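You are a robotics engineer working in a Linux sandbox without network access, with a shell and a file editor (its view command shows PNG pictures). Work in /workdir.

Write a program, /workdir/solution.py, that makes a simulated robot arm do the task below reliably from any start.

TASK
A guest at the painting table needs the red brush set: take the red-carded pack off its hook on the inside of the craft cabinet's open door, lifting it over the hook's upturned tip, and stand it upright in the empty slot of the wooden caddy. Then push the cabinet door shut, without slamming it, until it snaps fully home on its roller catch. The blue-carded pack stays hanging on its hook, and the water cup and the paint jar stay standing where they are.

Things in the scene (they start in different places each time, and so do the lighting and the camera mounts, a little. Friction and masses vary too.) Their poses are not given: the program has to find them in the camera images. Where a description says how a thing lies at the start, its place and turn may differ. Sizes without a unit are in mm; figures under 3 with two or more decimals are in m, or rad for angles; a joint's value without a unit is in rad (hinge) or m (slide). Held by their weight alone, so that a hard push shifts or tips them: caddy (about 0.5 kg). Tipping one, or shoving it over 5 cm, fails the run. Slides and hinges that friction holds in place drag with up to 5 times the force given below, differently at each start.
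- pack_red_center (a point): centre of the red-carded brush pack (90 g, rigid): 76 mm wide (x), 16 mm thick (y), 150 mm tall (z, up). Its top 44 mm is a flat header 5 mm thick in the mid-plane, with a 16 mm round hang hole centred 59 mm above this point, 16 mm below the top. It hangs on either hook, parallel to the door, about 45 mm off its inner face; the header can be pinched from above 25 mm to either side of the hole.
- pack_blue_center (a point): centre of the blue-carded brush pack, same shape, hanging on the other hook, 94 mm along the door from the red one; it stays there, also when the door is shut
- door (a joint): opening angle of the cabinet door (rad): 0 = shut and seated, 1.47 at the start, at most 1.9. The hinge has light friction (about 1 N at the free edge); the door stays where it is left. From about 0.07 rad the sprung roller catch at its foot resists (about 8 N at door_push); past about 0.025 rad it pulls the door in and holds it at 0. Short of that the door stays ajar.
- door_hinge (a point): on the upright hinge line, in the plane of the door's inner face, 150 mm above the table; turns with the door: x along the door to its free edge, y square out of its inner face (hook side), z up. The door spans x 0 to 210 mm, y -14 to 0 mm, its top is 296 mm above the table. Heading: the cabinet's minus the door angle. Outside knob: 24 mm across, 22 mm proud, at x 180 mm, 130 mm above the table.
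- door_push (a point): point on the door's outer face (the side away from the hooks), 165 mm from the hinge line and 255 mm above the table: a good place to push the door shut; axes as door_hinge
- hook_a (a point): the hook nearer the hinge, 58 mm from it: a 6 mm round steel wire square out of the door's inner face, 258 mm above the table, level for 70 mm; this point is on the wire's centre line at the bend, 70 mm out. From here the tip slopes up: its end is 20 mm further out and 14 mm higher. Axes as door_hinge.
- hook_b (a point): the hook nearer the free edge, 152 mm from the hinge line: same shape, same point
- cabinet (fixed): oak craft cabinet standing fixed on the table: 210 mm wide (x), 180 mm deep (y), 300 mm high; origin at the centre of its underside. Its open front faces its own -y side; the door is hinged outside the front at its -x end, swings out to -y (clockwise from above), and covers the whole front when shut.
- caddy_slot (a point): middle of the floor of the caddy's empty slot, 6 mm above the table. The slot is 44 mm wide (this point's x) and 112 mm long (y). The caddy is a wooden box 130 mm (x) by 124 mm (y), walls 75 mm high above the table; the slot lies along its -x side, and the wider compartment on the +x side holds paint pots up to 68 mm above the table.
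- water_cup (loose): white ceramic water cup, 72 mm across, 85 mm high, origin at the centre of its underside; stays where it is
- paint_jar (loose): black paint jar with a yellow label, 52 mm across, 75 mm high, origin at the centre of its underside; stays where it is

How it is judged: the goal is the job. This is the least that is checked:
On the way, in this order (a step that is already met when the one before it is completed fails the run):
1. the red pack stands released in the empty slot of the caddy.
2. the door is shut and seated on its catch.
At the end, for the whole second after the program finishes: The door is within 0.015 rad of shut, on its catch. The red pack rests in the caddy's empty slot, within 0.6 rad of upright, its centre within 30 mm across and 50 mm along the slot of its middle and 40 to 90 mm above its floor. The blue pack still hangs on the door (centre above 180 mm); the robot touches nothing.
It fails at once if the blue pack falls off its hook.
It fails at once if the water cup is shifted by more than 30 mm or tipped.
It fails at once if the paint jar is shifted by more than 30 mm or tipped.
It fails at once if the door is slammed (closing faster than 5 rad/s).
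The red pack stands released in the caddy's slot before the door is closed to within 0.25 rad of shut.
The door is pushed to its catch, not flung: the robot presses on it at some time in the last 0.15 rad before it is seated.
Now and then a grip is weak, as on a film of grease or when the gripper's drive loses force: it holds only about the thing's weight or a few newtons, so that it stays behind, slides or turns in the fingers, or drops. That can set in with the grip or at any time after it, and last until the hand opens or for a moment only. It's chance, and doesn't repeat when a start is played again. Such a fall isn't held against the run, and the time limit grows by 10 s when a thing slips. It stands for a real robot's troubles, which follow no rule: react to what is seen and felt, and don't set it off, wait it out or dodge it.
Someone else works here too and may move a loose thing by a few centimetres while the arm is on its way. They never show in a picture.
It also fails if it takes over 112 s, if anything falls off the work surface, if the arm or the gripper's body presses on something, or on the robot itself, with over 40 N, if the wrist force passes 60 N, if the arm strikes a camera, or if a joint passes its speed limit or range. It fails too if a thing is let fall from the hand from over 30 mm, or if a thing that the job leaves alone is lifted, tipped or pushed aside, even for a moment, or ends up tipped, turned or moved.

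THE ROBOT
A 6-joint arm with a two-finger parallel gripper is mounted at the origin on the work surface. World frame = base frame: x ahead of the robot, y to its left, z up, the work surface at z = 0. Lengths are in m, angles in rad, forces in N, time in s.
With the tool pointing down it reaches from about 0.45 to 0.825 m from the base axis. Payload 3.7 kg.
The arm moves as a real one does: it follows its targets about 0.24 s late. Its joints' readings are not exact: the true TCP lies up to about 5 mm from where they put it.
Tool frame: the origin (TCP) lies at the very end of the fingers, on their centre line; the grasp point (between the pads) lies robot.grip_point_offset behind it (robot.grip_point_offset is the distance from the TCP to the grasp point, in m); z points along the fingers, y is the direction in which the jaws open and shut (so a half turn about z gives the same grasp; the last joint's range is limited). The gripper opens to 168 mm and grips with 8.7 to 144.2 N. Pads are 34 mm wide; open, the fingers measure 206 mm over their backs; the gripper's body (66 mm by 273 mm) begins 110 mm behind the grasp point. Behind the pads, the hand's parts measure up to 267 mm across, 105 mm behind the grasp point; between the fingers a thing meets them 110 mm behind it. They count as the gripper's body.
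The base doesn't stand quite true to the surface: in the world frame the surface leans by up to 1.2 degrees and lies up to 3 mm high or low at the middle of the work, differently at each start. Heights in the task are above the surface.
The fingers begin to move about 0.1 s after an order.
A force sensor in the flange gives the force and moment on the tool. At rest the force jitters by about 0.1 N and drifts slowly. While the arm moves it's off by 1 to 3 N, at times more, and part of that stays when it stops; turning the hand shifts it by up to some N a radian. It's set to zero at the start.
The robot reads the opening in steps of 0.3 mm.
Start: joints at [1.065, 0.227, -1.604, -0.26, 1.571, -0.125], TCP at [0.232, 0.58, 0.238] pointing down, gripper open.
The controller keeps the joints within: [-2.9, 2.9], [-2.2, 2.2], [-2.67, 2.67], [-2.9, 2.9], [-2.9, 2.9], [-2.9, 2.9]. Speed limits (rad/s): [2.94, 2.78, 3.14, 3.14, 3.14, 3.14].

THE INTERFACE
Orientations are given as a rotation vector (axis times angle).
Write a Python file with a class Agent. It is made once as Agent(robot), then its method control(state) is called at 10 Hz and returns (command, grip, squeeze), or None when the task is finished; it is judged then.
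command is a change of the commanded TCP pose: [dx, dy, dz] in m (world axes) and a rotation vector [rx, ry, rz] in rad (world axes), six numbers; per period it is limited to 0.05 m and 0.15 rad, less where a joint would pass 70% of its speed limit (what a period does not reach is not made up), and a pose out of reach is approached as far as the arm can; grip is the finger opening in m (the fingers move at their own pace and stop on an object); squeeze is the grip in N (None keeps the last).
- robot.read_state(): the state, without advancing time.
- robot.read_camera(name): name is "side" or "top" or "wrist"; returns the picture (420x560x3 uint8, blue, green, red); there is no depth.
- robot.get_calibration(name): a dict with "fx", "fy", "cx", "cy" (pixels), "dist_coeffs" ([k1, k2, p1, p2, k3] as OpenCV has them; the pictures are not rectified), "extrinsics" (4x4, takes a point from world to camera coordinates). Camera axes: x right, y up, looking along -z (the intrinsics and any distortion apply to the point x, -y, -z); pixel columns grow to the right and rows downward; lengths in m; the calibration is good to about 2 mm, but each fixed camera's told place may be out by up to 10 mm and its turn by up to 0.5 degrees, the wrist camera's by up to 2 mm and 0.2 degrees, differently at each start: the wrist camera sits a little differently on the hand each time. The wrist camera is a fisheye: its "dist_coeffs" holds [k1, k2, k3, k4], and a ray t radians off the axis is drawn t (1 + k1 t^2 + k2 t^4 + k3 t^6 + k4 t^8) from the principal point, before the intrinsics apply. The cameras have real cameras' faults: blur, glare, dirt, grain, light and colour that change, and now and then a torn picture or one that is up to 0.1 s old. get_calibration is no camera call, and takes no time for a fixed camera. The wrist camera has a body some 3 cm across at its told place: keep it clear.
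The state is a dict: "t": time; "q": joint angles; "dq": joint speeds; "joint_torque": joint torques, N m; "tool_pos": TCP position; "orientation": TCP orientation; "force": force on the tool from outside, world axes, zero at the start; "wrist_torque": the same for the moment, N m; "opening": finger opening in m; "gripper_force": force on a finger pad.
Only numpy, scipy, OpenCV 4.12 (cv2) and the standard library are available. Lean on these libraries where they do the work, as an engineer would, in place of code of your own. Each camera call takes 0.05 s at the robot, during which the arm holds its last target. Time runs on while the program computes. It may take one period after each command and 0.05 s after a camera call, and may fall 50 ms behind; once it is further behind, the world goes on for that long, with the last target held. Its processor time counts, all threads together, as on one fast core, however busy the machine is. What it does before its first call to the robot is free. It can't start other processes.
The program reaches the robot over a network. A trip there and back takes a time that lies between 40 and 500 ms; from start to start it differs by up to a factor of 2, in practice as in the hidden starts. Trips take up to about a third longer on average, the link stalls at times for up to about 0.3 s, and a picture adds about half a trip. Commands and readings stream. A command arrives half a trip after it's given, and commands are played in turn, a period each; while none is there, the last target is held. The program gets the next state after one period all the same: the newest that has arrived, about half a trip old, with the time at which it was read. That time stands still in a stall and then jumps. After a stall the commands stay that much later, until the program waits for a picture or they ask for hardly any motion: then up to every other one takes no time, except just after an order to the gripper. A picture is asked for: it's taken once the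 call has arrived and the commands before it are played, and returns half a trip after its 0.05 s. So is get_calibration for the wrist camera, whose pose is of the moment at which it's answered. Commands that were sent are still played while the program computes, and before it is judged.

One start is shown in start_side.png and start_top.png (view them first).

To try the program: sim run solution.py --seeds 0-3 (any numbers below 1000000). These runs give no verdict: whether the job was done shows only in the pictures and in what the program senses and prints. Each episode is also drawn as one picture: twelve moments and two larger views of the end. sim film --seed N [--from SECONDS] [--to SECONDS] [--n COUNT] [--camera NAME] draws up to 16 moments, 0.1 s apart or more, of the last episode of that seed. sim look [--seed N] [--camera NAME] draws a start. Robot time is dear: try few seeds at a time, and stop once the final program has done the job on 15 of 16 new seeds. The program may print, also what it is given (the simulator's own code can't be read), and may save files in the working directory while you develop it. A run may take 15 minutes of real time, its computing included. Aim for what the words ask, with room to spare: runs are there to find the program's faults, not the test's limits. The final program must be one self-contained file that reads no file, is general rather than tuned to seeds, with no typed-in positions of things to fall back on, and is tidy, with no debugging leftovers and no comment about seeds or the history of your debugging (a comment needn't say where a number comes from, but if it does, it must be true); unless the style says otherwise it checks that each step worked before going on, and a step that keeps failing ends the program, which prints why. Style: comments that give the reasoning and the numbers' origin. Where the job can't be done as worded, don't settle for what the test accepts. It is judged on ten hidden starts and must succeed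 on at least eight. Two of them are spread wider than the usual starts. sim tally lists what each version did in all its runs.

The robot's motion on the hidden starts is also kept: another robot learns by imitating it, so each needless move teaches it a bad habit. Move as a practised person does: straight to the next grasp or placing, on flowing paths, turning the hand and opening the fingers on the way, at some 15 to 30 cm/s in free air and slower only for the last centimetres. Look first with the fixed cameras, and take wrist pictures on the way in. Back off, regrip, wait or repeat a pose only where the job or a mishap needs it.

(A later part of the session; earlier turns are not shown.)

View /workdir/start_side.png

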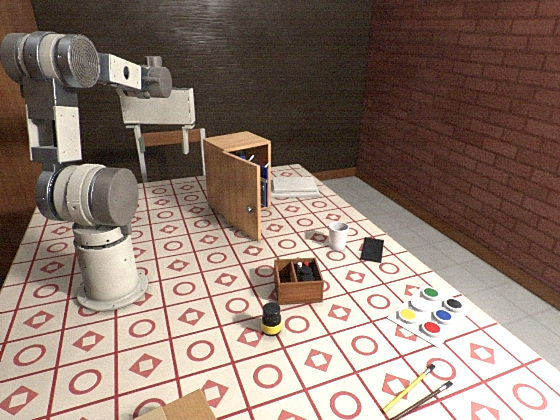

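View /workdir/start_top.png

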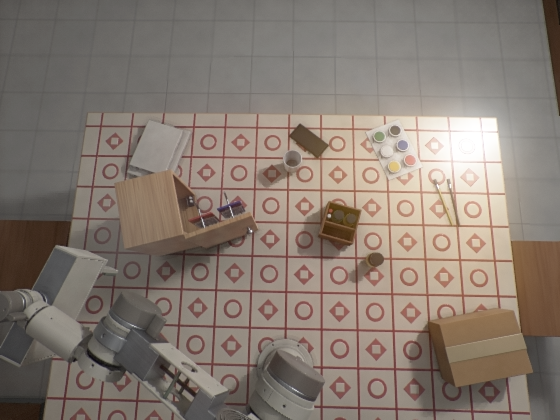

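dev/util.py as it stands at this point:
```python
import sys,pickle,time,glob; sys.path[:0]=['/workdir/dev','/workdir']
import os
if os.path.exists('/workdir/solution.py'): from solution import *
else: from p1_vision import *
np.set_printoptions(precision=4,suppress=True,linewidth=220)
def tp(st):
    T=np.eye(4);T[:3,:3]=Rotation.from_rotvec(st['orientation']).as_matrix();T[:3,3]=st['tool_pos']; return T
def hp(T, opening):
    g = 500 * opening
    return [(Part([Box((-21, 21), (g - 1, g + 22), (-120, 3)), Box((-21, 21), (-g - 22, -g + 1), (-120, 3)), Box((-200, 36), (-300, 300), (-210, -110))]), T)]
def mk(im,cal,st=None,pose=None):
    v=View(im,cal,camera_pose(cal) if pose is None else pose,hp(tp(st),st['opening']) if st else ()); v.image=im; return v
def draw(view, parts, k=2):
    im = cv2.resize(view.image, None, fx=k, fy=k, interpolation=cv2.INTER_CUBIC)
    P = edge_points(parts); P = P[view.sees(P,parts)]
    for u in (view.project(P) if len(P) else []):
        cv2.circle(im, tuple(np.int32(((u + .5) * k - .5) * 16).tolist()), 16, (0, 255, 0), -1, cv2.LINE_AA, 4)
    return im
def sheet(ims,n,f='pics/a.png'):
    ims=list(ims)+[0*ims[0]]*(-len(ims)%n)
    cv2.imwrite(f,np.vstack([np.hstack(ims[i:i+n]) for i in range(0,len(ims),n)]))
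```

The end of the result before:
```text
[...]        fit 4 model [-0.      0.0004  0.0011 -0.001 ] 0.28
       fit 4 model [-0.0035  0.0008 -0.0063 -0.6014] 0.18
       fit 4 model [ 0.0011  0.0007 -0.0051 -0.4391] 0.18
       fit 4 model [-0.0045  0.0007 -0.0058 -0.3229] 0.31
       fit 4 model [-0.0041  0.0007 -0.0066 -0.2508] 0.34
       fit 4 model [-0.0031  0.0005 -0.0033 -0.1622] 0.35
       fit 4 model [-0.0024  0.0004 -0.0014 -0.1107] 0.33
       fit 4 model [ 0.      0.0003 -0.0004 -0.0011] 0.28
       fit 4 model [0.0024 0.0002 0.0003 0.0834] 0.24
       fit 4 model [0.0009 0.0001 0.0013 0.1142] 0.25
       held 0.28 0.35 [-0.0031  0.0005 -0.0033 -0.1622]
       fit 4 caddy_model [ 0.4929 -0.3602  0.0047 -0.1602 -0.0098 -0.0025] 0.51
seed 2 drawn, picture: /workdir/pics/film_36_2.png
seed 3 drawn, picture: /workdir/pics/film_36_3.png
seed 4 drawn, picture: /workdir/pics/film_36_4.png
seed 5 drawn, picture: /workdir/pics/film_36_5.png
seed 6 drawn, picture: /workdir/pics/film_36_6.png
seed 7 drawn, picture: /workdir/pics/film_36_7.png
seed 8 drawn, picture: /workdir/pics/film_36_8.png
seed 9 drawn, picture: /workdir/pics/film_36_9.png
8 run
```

```bash
cd /workdir; cat > dev/t7.py <<'E'
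from util import *
np.set_printoptions(precision=1)
ims=[]
for s,tm in ((2,13.4),(3,11.0),(8,13.5),(9,14.8)):
    d=pickle.load(open(f'data/a{s}.pkl','rb')); C=np.linalg.inv(caddy_model(d['caddy'])[0][1])
    print(s,'pics',[round(p[2]['t'],2) for p in d['pics']])
    for st,T,g in d['log']:
        if tm-1.5<st['t']<tm+1.5: print('  %.2f'%st['t'],(apply(C,st['tool_pos'])-SLOT)*1000,(apply(C,T[:3,3])-SLOT)*1000,st['force'])
for s in (3,4,5,6,7,8):
    d=pickle.load(open(f'data/a{s}.pkl','rb')); print(s,[round(p[2]['t'],2) for p in d['pics']])
    F=np.array([np.linalg.norm(l[0]['force']) for l in d['log']]); k=F.argmax(); D0=np.linalg.inv(door_frame(d['cabinet'],0))
    if s in(4,6):
      for st,T,g in d['log'][k-12:k+5]: print('  %.2f'%st['t'],apply(D0,st['tool_pos'])*1000,apply(D0,T[:3,3])*1000,st['force'])
    ims+=[d['pics'][i][1][:320,140:460] for i in (4,6)]
    n,im,st=d['pics'][7]; f=[f for f in d['fits'] if f[3]==8][0]
    ims.append(draw(mk(im,d['cal']['wrist'],st,tp(st)@d['mount']),cabinet_model(f[2][0]),1.5)[:320,220:540])
sheet(ims,6)
E
python3 dev/t7.py
```

View /workdir/pics/a.png

```bash
cd /workdir; sim film --seed 2 --from 11.2 --to 13.57 --n 12 --camera wrist
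```

```text
2 pics [0.77, 1.29, 5.51, 8.1]
3 pics [0.77, 1.24, 5.88, 8.32, 12.29, 14.93, 15.97, 22.55]
  9.59 [-38.8 222.4 237.1] [-12.  241.7 258. ] [-1.5 -0.2 -1.6]
  9.69 [-35.3 225.1 238.9] [ -4.7 242.8 262.8] [-1.2 -0.3 -1.5]
  9.82 [-31.  228.2 242. ] [  3.4 237.1 266.3] [-0.6  0.1 -1.9]
  9.91 [-27.9 230.4 244.6] [ 11.3 224.1 268.3] [-1.  -0.2 -1.4]
  10.01 [-24.5 232.8 247.5] [ 17.3 202.8 267.5] [-0.9 -0.1 -1.9]
  10.13 [-20.2 236.  251.3] [ 20.6 176.4 264.7] [-1.6 -0.3 -1.6]
  10.21 [-17.1 238.2 254.2] [ 22.3 149.6 261.6] [-1.5  0.  -2.2]
  10.33 [-10.1 241.2 259.6] [ 23.3 122.9 258.2] [-1.4 -0.1 -1.6]
  10.42 [ -4.6 241.  262.7] [ 23.7  96.1 254.6] [-1.7  1.3 -1.9]
  10.52 [  2.6 235.3 265.5] [ 23.7  69.4 250.8] [-0.5  2.5 -1.2]
  10.62 [ 10.3 220.3 266.5] [ 23.4  42.8 246.6] [ 0.3  0.9 -2.6]
  10.70 [ 14.8 205.  266. ] [ 22.6  16.2 241.8] [ 0.   1.1 -2.8]
  10.78 [ 18.7 185.3 265.1] [ 21.5  -8.7 236.3] [-0.8  1.3 -1.6]
  10.85 [ 20.8 168.5 263.4] [ 20.4 -27.5 231.7] [ 0.9  1.2 -2.2]
  11.03 [ 23.7 123.9 258.6] [ 19.5 -39.7 228.3] [-0.7  0.2 -1.1]
  11.08 [ 24.2 108.8 256.7] [ 18.9 -45.6 226.2] [ 0.   1.2 -2.4]
  11.17 [ 24.5  87.  253.8] [ 18.8 -46.2 225.9] [-0.5  0.7 -2.1]
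  11.27 [ 24.5  60.4 250.1] [ 18.8 -46.2 225.9] [-0.5  0.  -2.6]
  11.44 [ 23.4  15.4 243.1] [ 18.8 -46.2 225.9] [-1.2 -0.4 -1.7]
  11.54 [ 22.3  -5.4 238.6] [ 18.8 -46.2 225.9] [-0.7 -0.7 -1.4]
  11.65 [ 21.  -23.4 233.9] [ 17.9 -45.3 225. ] [ 0.2 -1.6 -2.1]
8 pics [0.72, 1.24, 5.58, 8.01, 12.22, 14.84, 15.68, 22.7]
  12.53 [ -6.  -23.6 223.1] [ -4.5 -25.1 216.8] [ 2.9 -0.5 -0.7]
  12.62 [ -6.1 -23.7 223.1] [ -2.9 -25.9 209.4] [ 2.9 -0.1 -0.8]
  12.68 [ -6.1 -23.7 223.1] [ -1.3 -26.7 198.9] [ 2.7 -0.3 -1. ]
  12.82 [ -6.1 -23.8 223. ] [ -0.2 -27.2 186.4] [ 3.  -0.4 -0.6]
  12.90 [ -6.  -24.  222.9] [ -0.  -27.3 173.5] [ 3.1  0.1 -0.8]
  12.97 [ -5.5 -24.6 222.5] [ -0.  -27.3 160.5] [ 3.1 -0.3 -0.8]
  13.10 [ -4.3 -25.9 219. ] [ -0.  -27.3 148.1] [ 2.8  0.  -0.4]
  13.17 [ -3.7 -26.  215. ] [ -0.  -27.3 137.8] [ 3.1 -0.1 -0.7]
  13.32 [ -1.9 -27.  202. ] [ -0.  -27.3 129.7] [2.7 0.2 0.5]
  13.40 [ -1.1 -27.2 193.7] [ -0.  -27.3 123.8] [ 2.4 -0.2 -0.6]
  13.50 [ -0.4 -27.2 181.5] [ -0.  -27.3 120.1] [ 3.1 -0.9 -0.7]
  13.60 [ -0.1 -27.3 169. ] [ -0.  -27.3 117.5] [ 2.9 -0.6 -0.7]
  13.68 [ -0.1 -27.3 158.6] [ -0.  -27.3 116. ] [ 3.1 -0.1 -1.2]
  13.81 [ -0.2 -27.1 144.5] [ -0.  -27.3 115.3] [ 3.8  0.3 -1.3]
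  13.93 [ -0.1 -27.  134.2] [ -0.  -27.3 115.3] [ 2.6  0.3 -0.9]
  14.02 [  0.1 -27.  128.3] [ -0.  -27.3 115.3] [ 3.   0.2 -0.8]
  14.12 [  0.2 -27.  123.7] [ -0.  -27.3 115.3] [ 2.6  0.1 -0.9]
  14.21 [  0.3 -27.1 120.8] [ -0.  -27.3 115.3] [ 2.9 -0.3 -1. ]
  14.32 [  0.4 -27.1 118.4] [ -0.  -27.3 115.3] [ 3.3 -0.2 -0.7]
  14.94 [  0.8 -27.5 117. ] [ -0.  -27.3 115.3] [2.1 0.9 6.5]
9 pics [0.86, 1.39, 6.09, 8.62, 13.44]
  13.77 [  3.2 -17.3 222.1] [  2.  -20.8 216.3] [ 0.  -0.1 -1.8]
  13.85 [  3.2 -17.3 222.1] [  1.3 -23.  209.2] [ 0.1  0.1 -1.9]
  13.94 [  3.2 -17.4 222.1] [  0.6 -25.2 199. ] [ 0.1  0.3 -1.9]
  14.04 [  3.2 -17.4 222.1] [  0.1 -26.8 186.7] [-0.   0.2 -1.8]
  14.15 [  3.2 -17.4 222.1] [ -0.  -27.  173.8] [-0.1  0.2 -1.5]
3 [0.77, 1.24, 5.88, 8.32, 12.29, 14.93, 15.97, 22.55]
4 [0.65, 1.09, 5.32, 7.69, 12.21, 14.82, 15.62, 22.61, 26.35]
  24.00 [144.  -33.9 250.8] [143.9 -29.3 249.8] [-0.4 -3.5  2.9]
  24.10 [144.2 -33.9 250.6] [143.9 -28.8 249.8] [-2.6 -7.4  5.8]
  24.20 [144.3 -33.9 250.6] [143.9 -28.3 249.8] [-5.2 -9.6  7.9]
  24.30 [144.4 -33.9 250.6] [143.9 -27.8 249.8] [ -7.1 -11.5   8.5]
  24.39 [144.4 -33.8 250.5] [143.9 -27.3 249.8] [ -9.4 -12.9   9.3]
  24.47 [144.5 -33.8 250.5] [143.9 -26.8 249.8] [-10.1 -14.1   9.8]
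  24.60 [144.6 -33.8 250.5] [143.9 -26.3 249.8] [-12.7 -16.1  10.3]
  24.71 [144.6 -33.8 250.5] [143.9 -28.1 250.6] [-14.4 -17.8  10.9]
  24.80 [144.7 -33.8 250.5] [143.9 -33.3 252.8] [-15.6 -19.5  11.9]
  24.90 [144.7 -33.8 250.5] [143.9 -41.9 256.5] [-17.5 -21.   12.3]
  25.00 [144.7 -33.8 250.5] [143.9 -53.1 261.3] [-19.5 -22.9  13.7]
  25.07 [144.7 -33.8 250.5] [143.9 -62.9 265.6] [-20.1 -24.5  14.1]
  25.18 [144.8 -33.8 250.5] [143.9 -69.4 268.4] [-21.1 -25.6  14.5]
  25.24 [144.7 -33.9 250.5] [143.9 -72.5 269.7] [-19.4 -25.3  13.4]
  25.38 [144.4 -34.  250.7] [143.9 -72.8 269.8] [ -2.3 -12.    1.2]
  25.42 [144.1 -34.1 250.9] [143.9 -72.8 269.8] [ 3.2 -5.6 -3.8]
  25.60 [143.7 -43.3 256.7] [143.9 -72.8 269.8] [ 1.   0.5 -0.5]
5 [0.87, 1.38, 5.75, 8.1, 12.37, 15.05, 15.92, 22.45]
6 [0.61, 0.95, 5.53, 7.89, 11.96, 14.17, 15.13, 21.35]
  12.72 [ -94.8 -363.9  224.6] [ -92.4 -365.5  160.7] [-1.9  0.5 -0.8]
  12.83 [ -94.3 -364.3  222.8] [ -92.2 -365.5  148.8] [-2.1  0.7 -0.4]
  12.93 [ -93.9 -364.6  218.3] [ -92.  -365.6  139. ] [-2.3  0.2  0.1]
  13.03 [ -93.5 -364.9  210.4] [ -91.9 -365.6  131.5] [-1.6 -0.4 -1.1]
  13.14 [ -93.  -365.2  198.2] [ -91.8 -365.6  126.2] [-1.   1.3 -0.5]
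  13.22 [ -92.7 -365.4  189.4] [ -91.8 -365.6  122.9] [-1.1  0.4 -0.5]
  13.33 [ -90.7 -367.3  177.8] [ -91.8 -365.6  122.9] [ 0.5 -0.7 11.8]
  13.44 [ -92.  -365.5  161.8] [ -91.8 -365.6  122.9] [-2.6  0.5 -2. ]
  13.54 [ -92.2 -365.   149.7] [ -91.8 -365.6  122.9] [-2.1  0.3 -1.3]
  13.62 [ -92.1 -365.   142.4] [ -91.8 -365.6  122.9] [-1.9  0.3 -1.7]
  14.27 [ -89.1 -370.8  129.9] [ -91.8 -365.6  122.9] [-4.5 -4.6 37.9]
  14.38 [ -89.1 -370.9  129.8] [ -91.8 -365.6  122.9] [-4.  -5.  38.6]
  14.45 [ -89.1 -370.9  129.8] [ -91.8 -365.6  124.9] [-4.4 -4.4 38.7]
  15.24 [ -92.  -365.3  122.8] [ -91.9 -365.6  130.6] [-1.5  0.1  0.8]
  15.36 [ -92.  -365.2  122.8] [ -92.  -365.6  139.9] [-1.3  0.2  0.7]
  15.45 [ -91.9 -365.2  122.8] [ -92.2 -363.6  153.8] [-1.4  0.   0.7]
  15.56 [ -92.  -365.   122.6] [ -92.  -356.3  169.9] [-1.4  0.   1. ]
7 [0.64, 1.06, 5.17, 7.47, 11.72, 14.29, 15.05, 21.21]
8 [0.72, 1.24, 5.58, 8.01, 12.22, 14.84, 15.68, 22.7]
```

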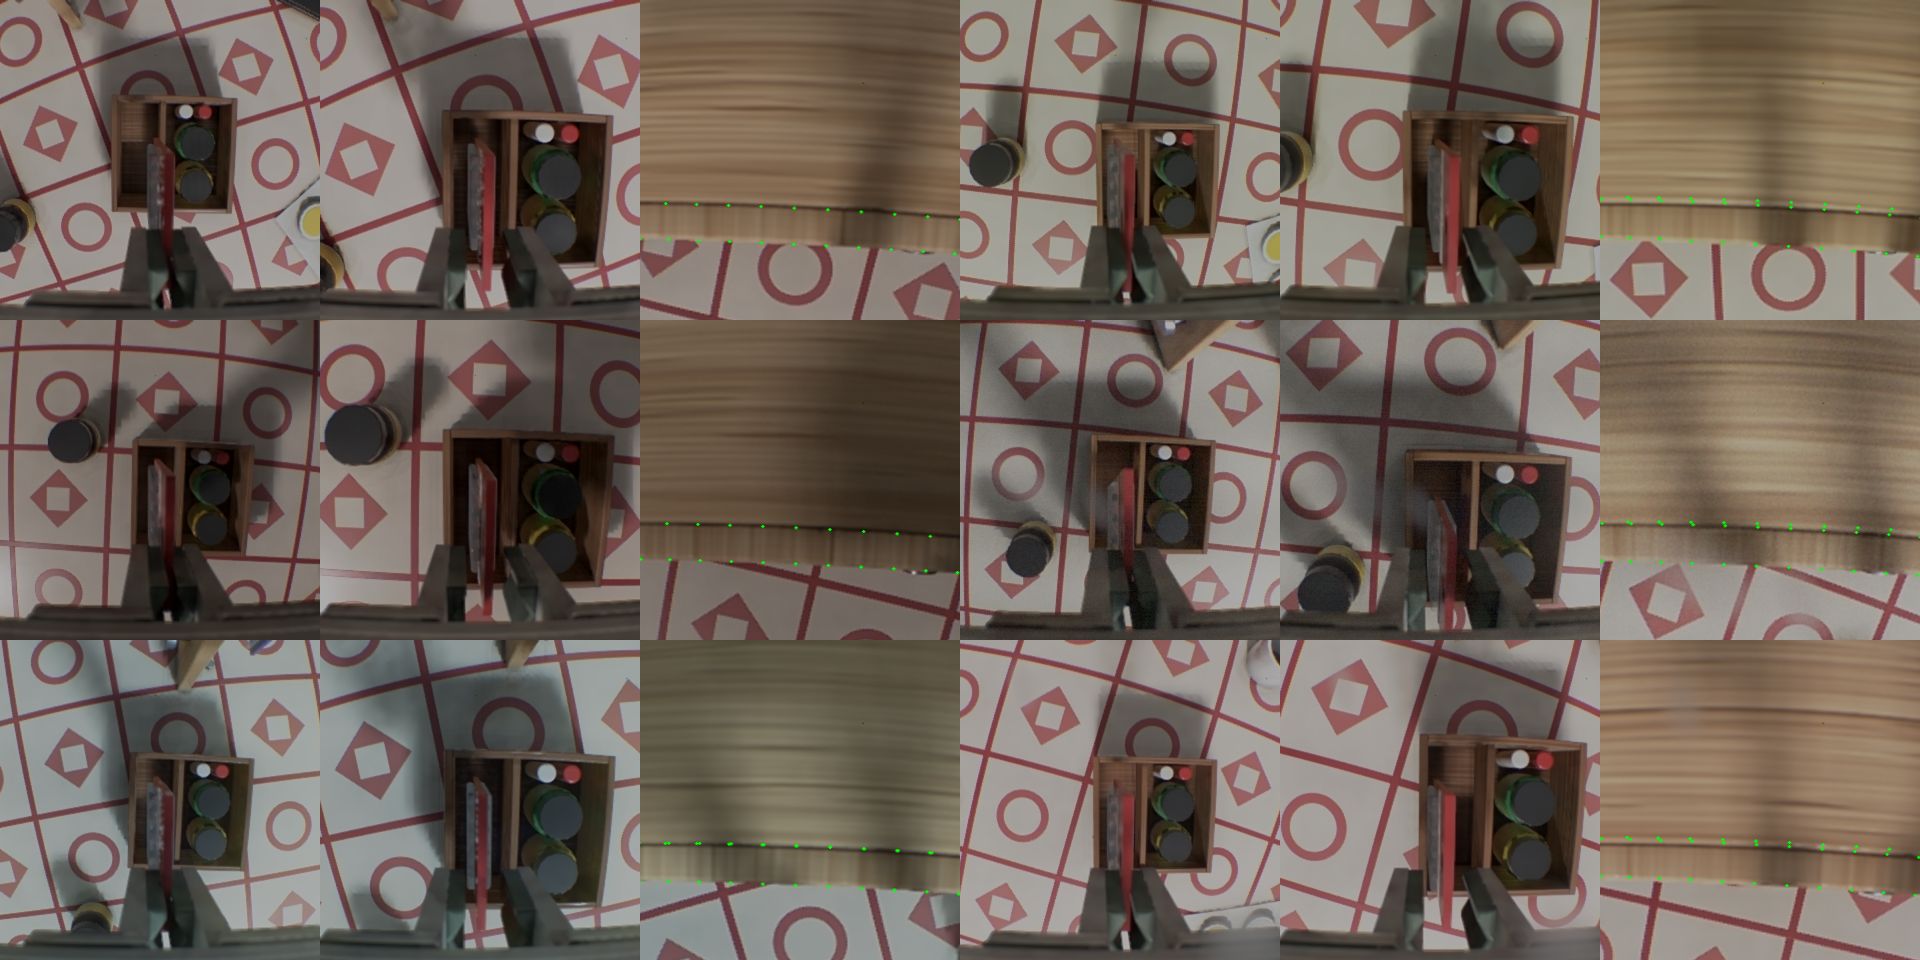

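```text
picture: /workdir/pics/part_0_2.png
```

View /workdir/pics/part_0_2.png

```bash
cd /workdir; sim film --seed 6 --from 7.8 --to 15.3 --n 16 --camera side;  python3 - <<'E'
import sys; sys.path.insert(0,'dev')
from util import *
np.set_printoptions(precision=2)
d=pickle.load(open('data/a6.pkl','rb')); D=np.linalg.inv(door_frame(d['cabinet'],1.47))
for st,T,g in d['log']:
    if 7.5<st['t']<12.5: print('%.2f'%st['t'],apply(D,st['tool_pos'])*1000,D[:3,:3]@st['force'],D[:3,:3]@st['wrist_torque'],st['opening'],st['gripper_force'])
E
```

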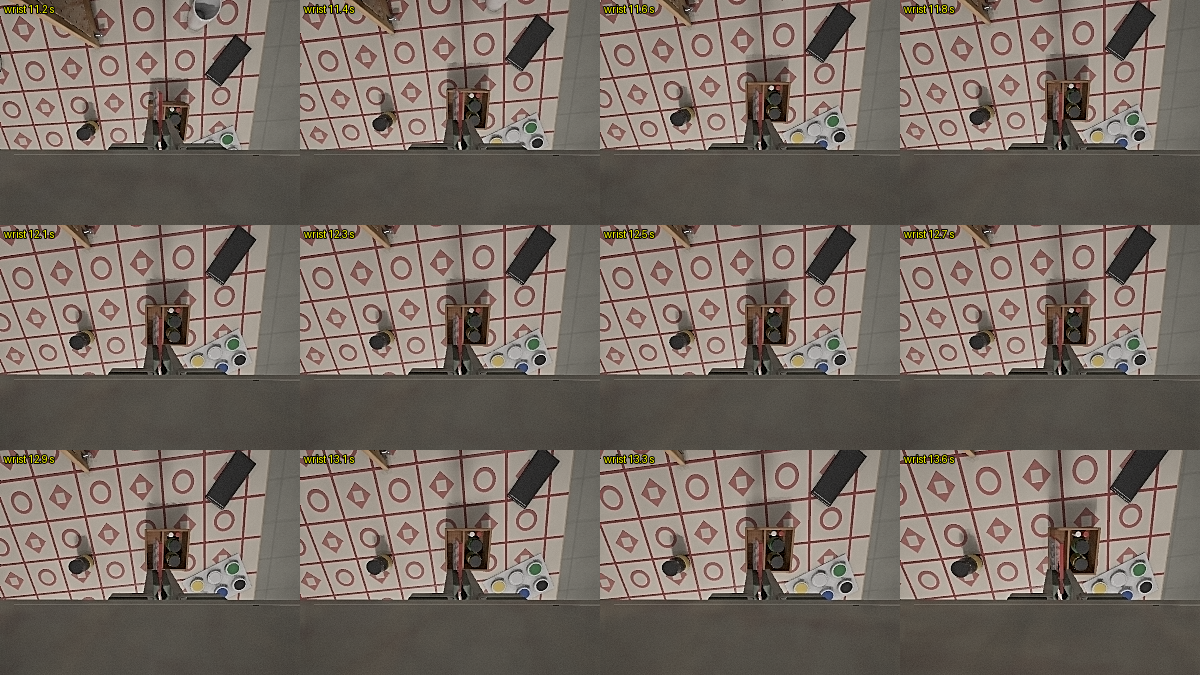

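```text
picture: /workdir/pics/part_1_6.png
8.06 [180.16  46.06 234.77] [-1.2  -1.81  1.4 ] [ 0.08  0.02 -0.03] 0.004864 26.7637100815773
8.15 [180.15  46.04 234.72] [-1.21 -2.11  1.65] [ 0.08  0.01 -0.04] 0.004864 26.758979558944702
8.29 [180.14  46.02 234.69] [-0.93 -2.05  1.37] [ 0.09  0.02 -0.03] 0.004864 26.75833225250244
8.38 [180.15  46.02 234.68] [-1.08 -1.9   1.58] [ 0.07  0.02 -0.04] 0.004864 26.758317947387695
8.47 [180.13  46.01 234.54] [-1.44 -2.05  1.87] [ 0.06  0.07 -0.03] 0.004864 26.758486032485962
8.58 [180.31  46.32 234.32] [-1.27 -2.78  0.47] [-0.09 -0.03 -0.02] 0.004864 26.75810605287552
8.64 [180.44  47.   234.62] [-1.4  -3.01 -0.45] [-0.09 -0.04 -0.  ] 0.004864 26.75843596458435
8.78 [180.52  50.42 236.19] [-0.91 -3.06 -0.15] [-0.08 -0.04 -0.03] 0.004864 26.758061349391937
8.88 [180.43  54.48 237.52] [-1.03 -3.26 -0.91] [-0.07 -0.05 -0.05] 0.004864 26.75873190164566
8.90 [180.41  55.18 237.7 ] [-0.71 -3.18 -0.89] [-0.06 -0.04 -0.03] 0.004864 26.758192777633667
9.00 [180.34  59.51 238.68] [-1.69 -2.41 -0.8 ] [-0.05 -0.02 -0.02] 0.004864 26.758756041526794
9.15 [180.34  66.21 240.45] [-1.34 -3.29 -1.03] [-0.05 -0.03 -0.04] 0.004864 26.758292019367218
9.26 [180.44  70.96 242.47] [-0.77 -4.46  0.05] [-0.47  0.06  0.01] 0.004864 26.75903409719467
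9.32 [180.52  73.48 243.87] [-0.87 -4.52  0.55] [-0.5   0.08  0.01] 0.004864 26.758694350719452
9.42 [180.62  77.72 246.52] [-0.72 -4.14  0.12] [-0.51  0.06  0.01] 0.004864 26.75830900669098
9.57 [180.73  84.28 250.9 ] [-1.46 -4.36  0.54] [-0.51  0.07  0.04] 0.004864 26.7588409781456
9.68 [180.76  88.95 254.06] [-1.38 -3.12 -1.33] [-0.07 -0.02 -0.03] 0.004864 26.758515536785126
9.77 [180.79  93.07 256.93] [-0.94 -3.36 -1.69] [-0.09 -0.02 -0.03] 0.004864 26.758069396018982
9.88 [181.88 100.12 261.83] [-2.6  -3.1  -1.37] [-0.1   0.06 -0.03] 0.004864 26.75880342721939
9.95 [184.42 106.   265.47] [-1.22 -3.31 -1.62] [-0.09  0.02 -0.03] 0.004864 26.758606731891632
10.05 [190.93 113.65 269.44] [-3.11 -1.68 -0.  ] [0.08 0.16 0.  ] 0.004864 26.75832509994507
10.18 [205.72 118.23 271.78] [-2.45 -0.55 -0.37] [ 0.17  0.13 -0.02] 0.004864 26.758575439453125
10.28 [223.8  113.88 271.29] [-1.71 -0.95 -0.64] [ 0.19 -0.01 -0.01] 0.004864 26.75841987133026
10.37 [238.98 105.26 270.48] [-1.47 -1.45 -1.46] [ 0.14 -0.08 -0.03] 0.004864 26.757566034793854
10.45 [253.17  92.82 268.85] [-1.36 -0.53 -1.33] [ 0.12 -0.1  -0.01] 0.004864 26.75880253314972
10.48 [258.42  86.84 268.03] [-1.77 -0.44 -0.89] [ 0.12 -0.11 -0.01] 0.004864 26.758646070957184
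10.68 [284.73  46.12 262.96] [ 0.14 -1.61 -1.4 ] [ 0.   -0.07 -0.02] 0.004864 26.758865118026733
10.75 [293.46  28.49 260.46] [ 0.56 -2.5  -1.64] [-0.02 -0.08 -0.04] 0.004864 26.759271919727325
10.88 [306.85  -2.23 255.85] [-1.   -1.95 -0.99] [-0.08 -0.05 -0.03] 0.004864 26.75799161195755
10.98 [315.4  -24.49 251.7 ] [-1.39 -1.72 -1.05] [ 0.01 -0.03 -0.02] 0.004864 26.75807476043701
11.07 [322.46 -44.15 247.68] [-1.7  -1.76 -0.75] [-0.02 -0.03 -0.02] 0.004864 26.759277284145355
11.18 [332.37 -71.83 241.94] [ 0.29 -0.85 -1.56] [-0.11 -0.06 -0.01] 0.004864 26.759123504161835
11.28 [339.33 -91.47 237.49] [-0.19 -3.88 -0.24] [-0.19 -0.1  -0.03] 0.004864 26.758548617362976
11.32 [ 342.55 -100.7   235.2 ] [-0.58 -2.56 -0.59] [-0.19 -0.1  -0.02] 0.004864 26.758390367031097
12.22 [ 352.2  -130.88  224.7 ] [-1.06 -1.64 -0.92] [-0.06 -0.02 -0.03] 0.004864 26.75858974456787
12.22 [ 352.2  -130.88  224.7 ] [-1.06 -1.64 -0.92] [-0.06 -0.02 -0.03] 0.004864 26.75858974456787
12.44 [ 352.27 -131.    224.7 ] [-0.79 -1.71 -0.58] [-0.06 -0.03 -0.03] 0.004864 26.758493185043335
```

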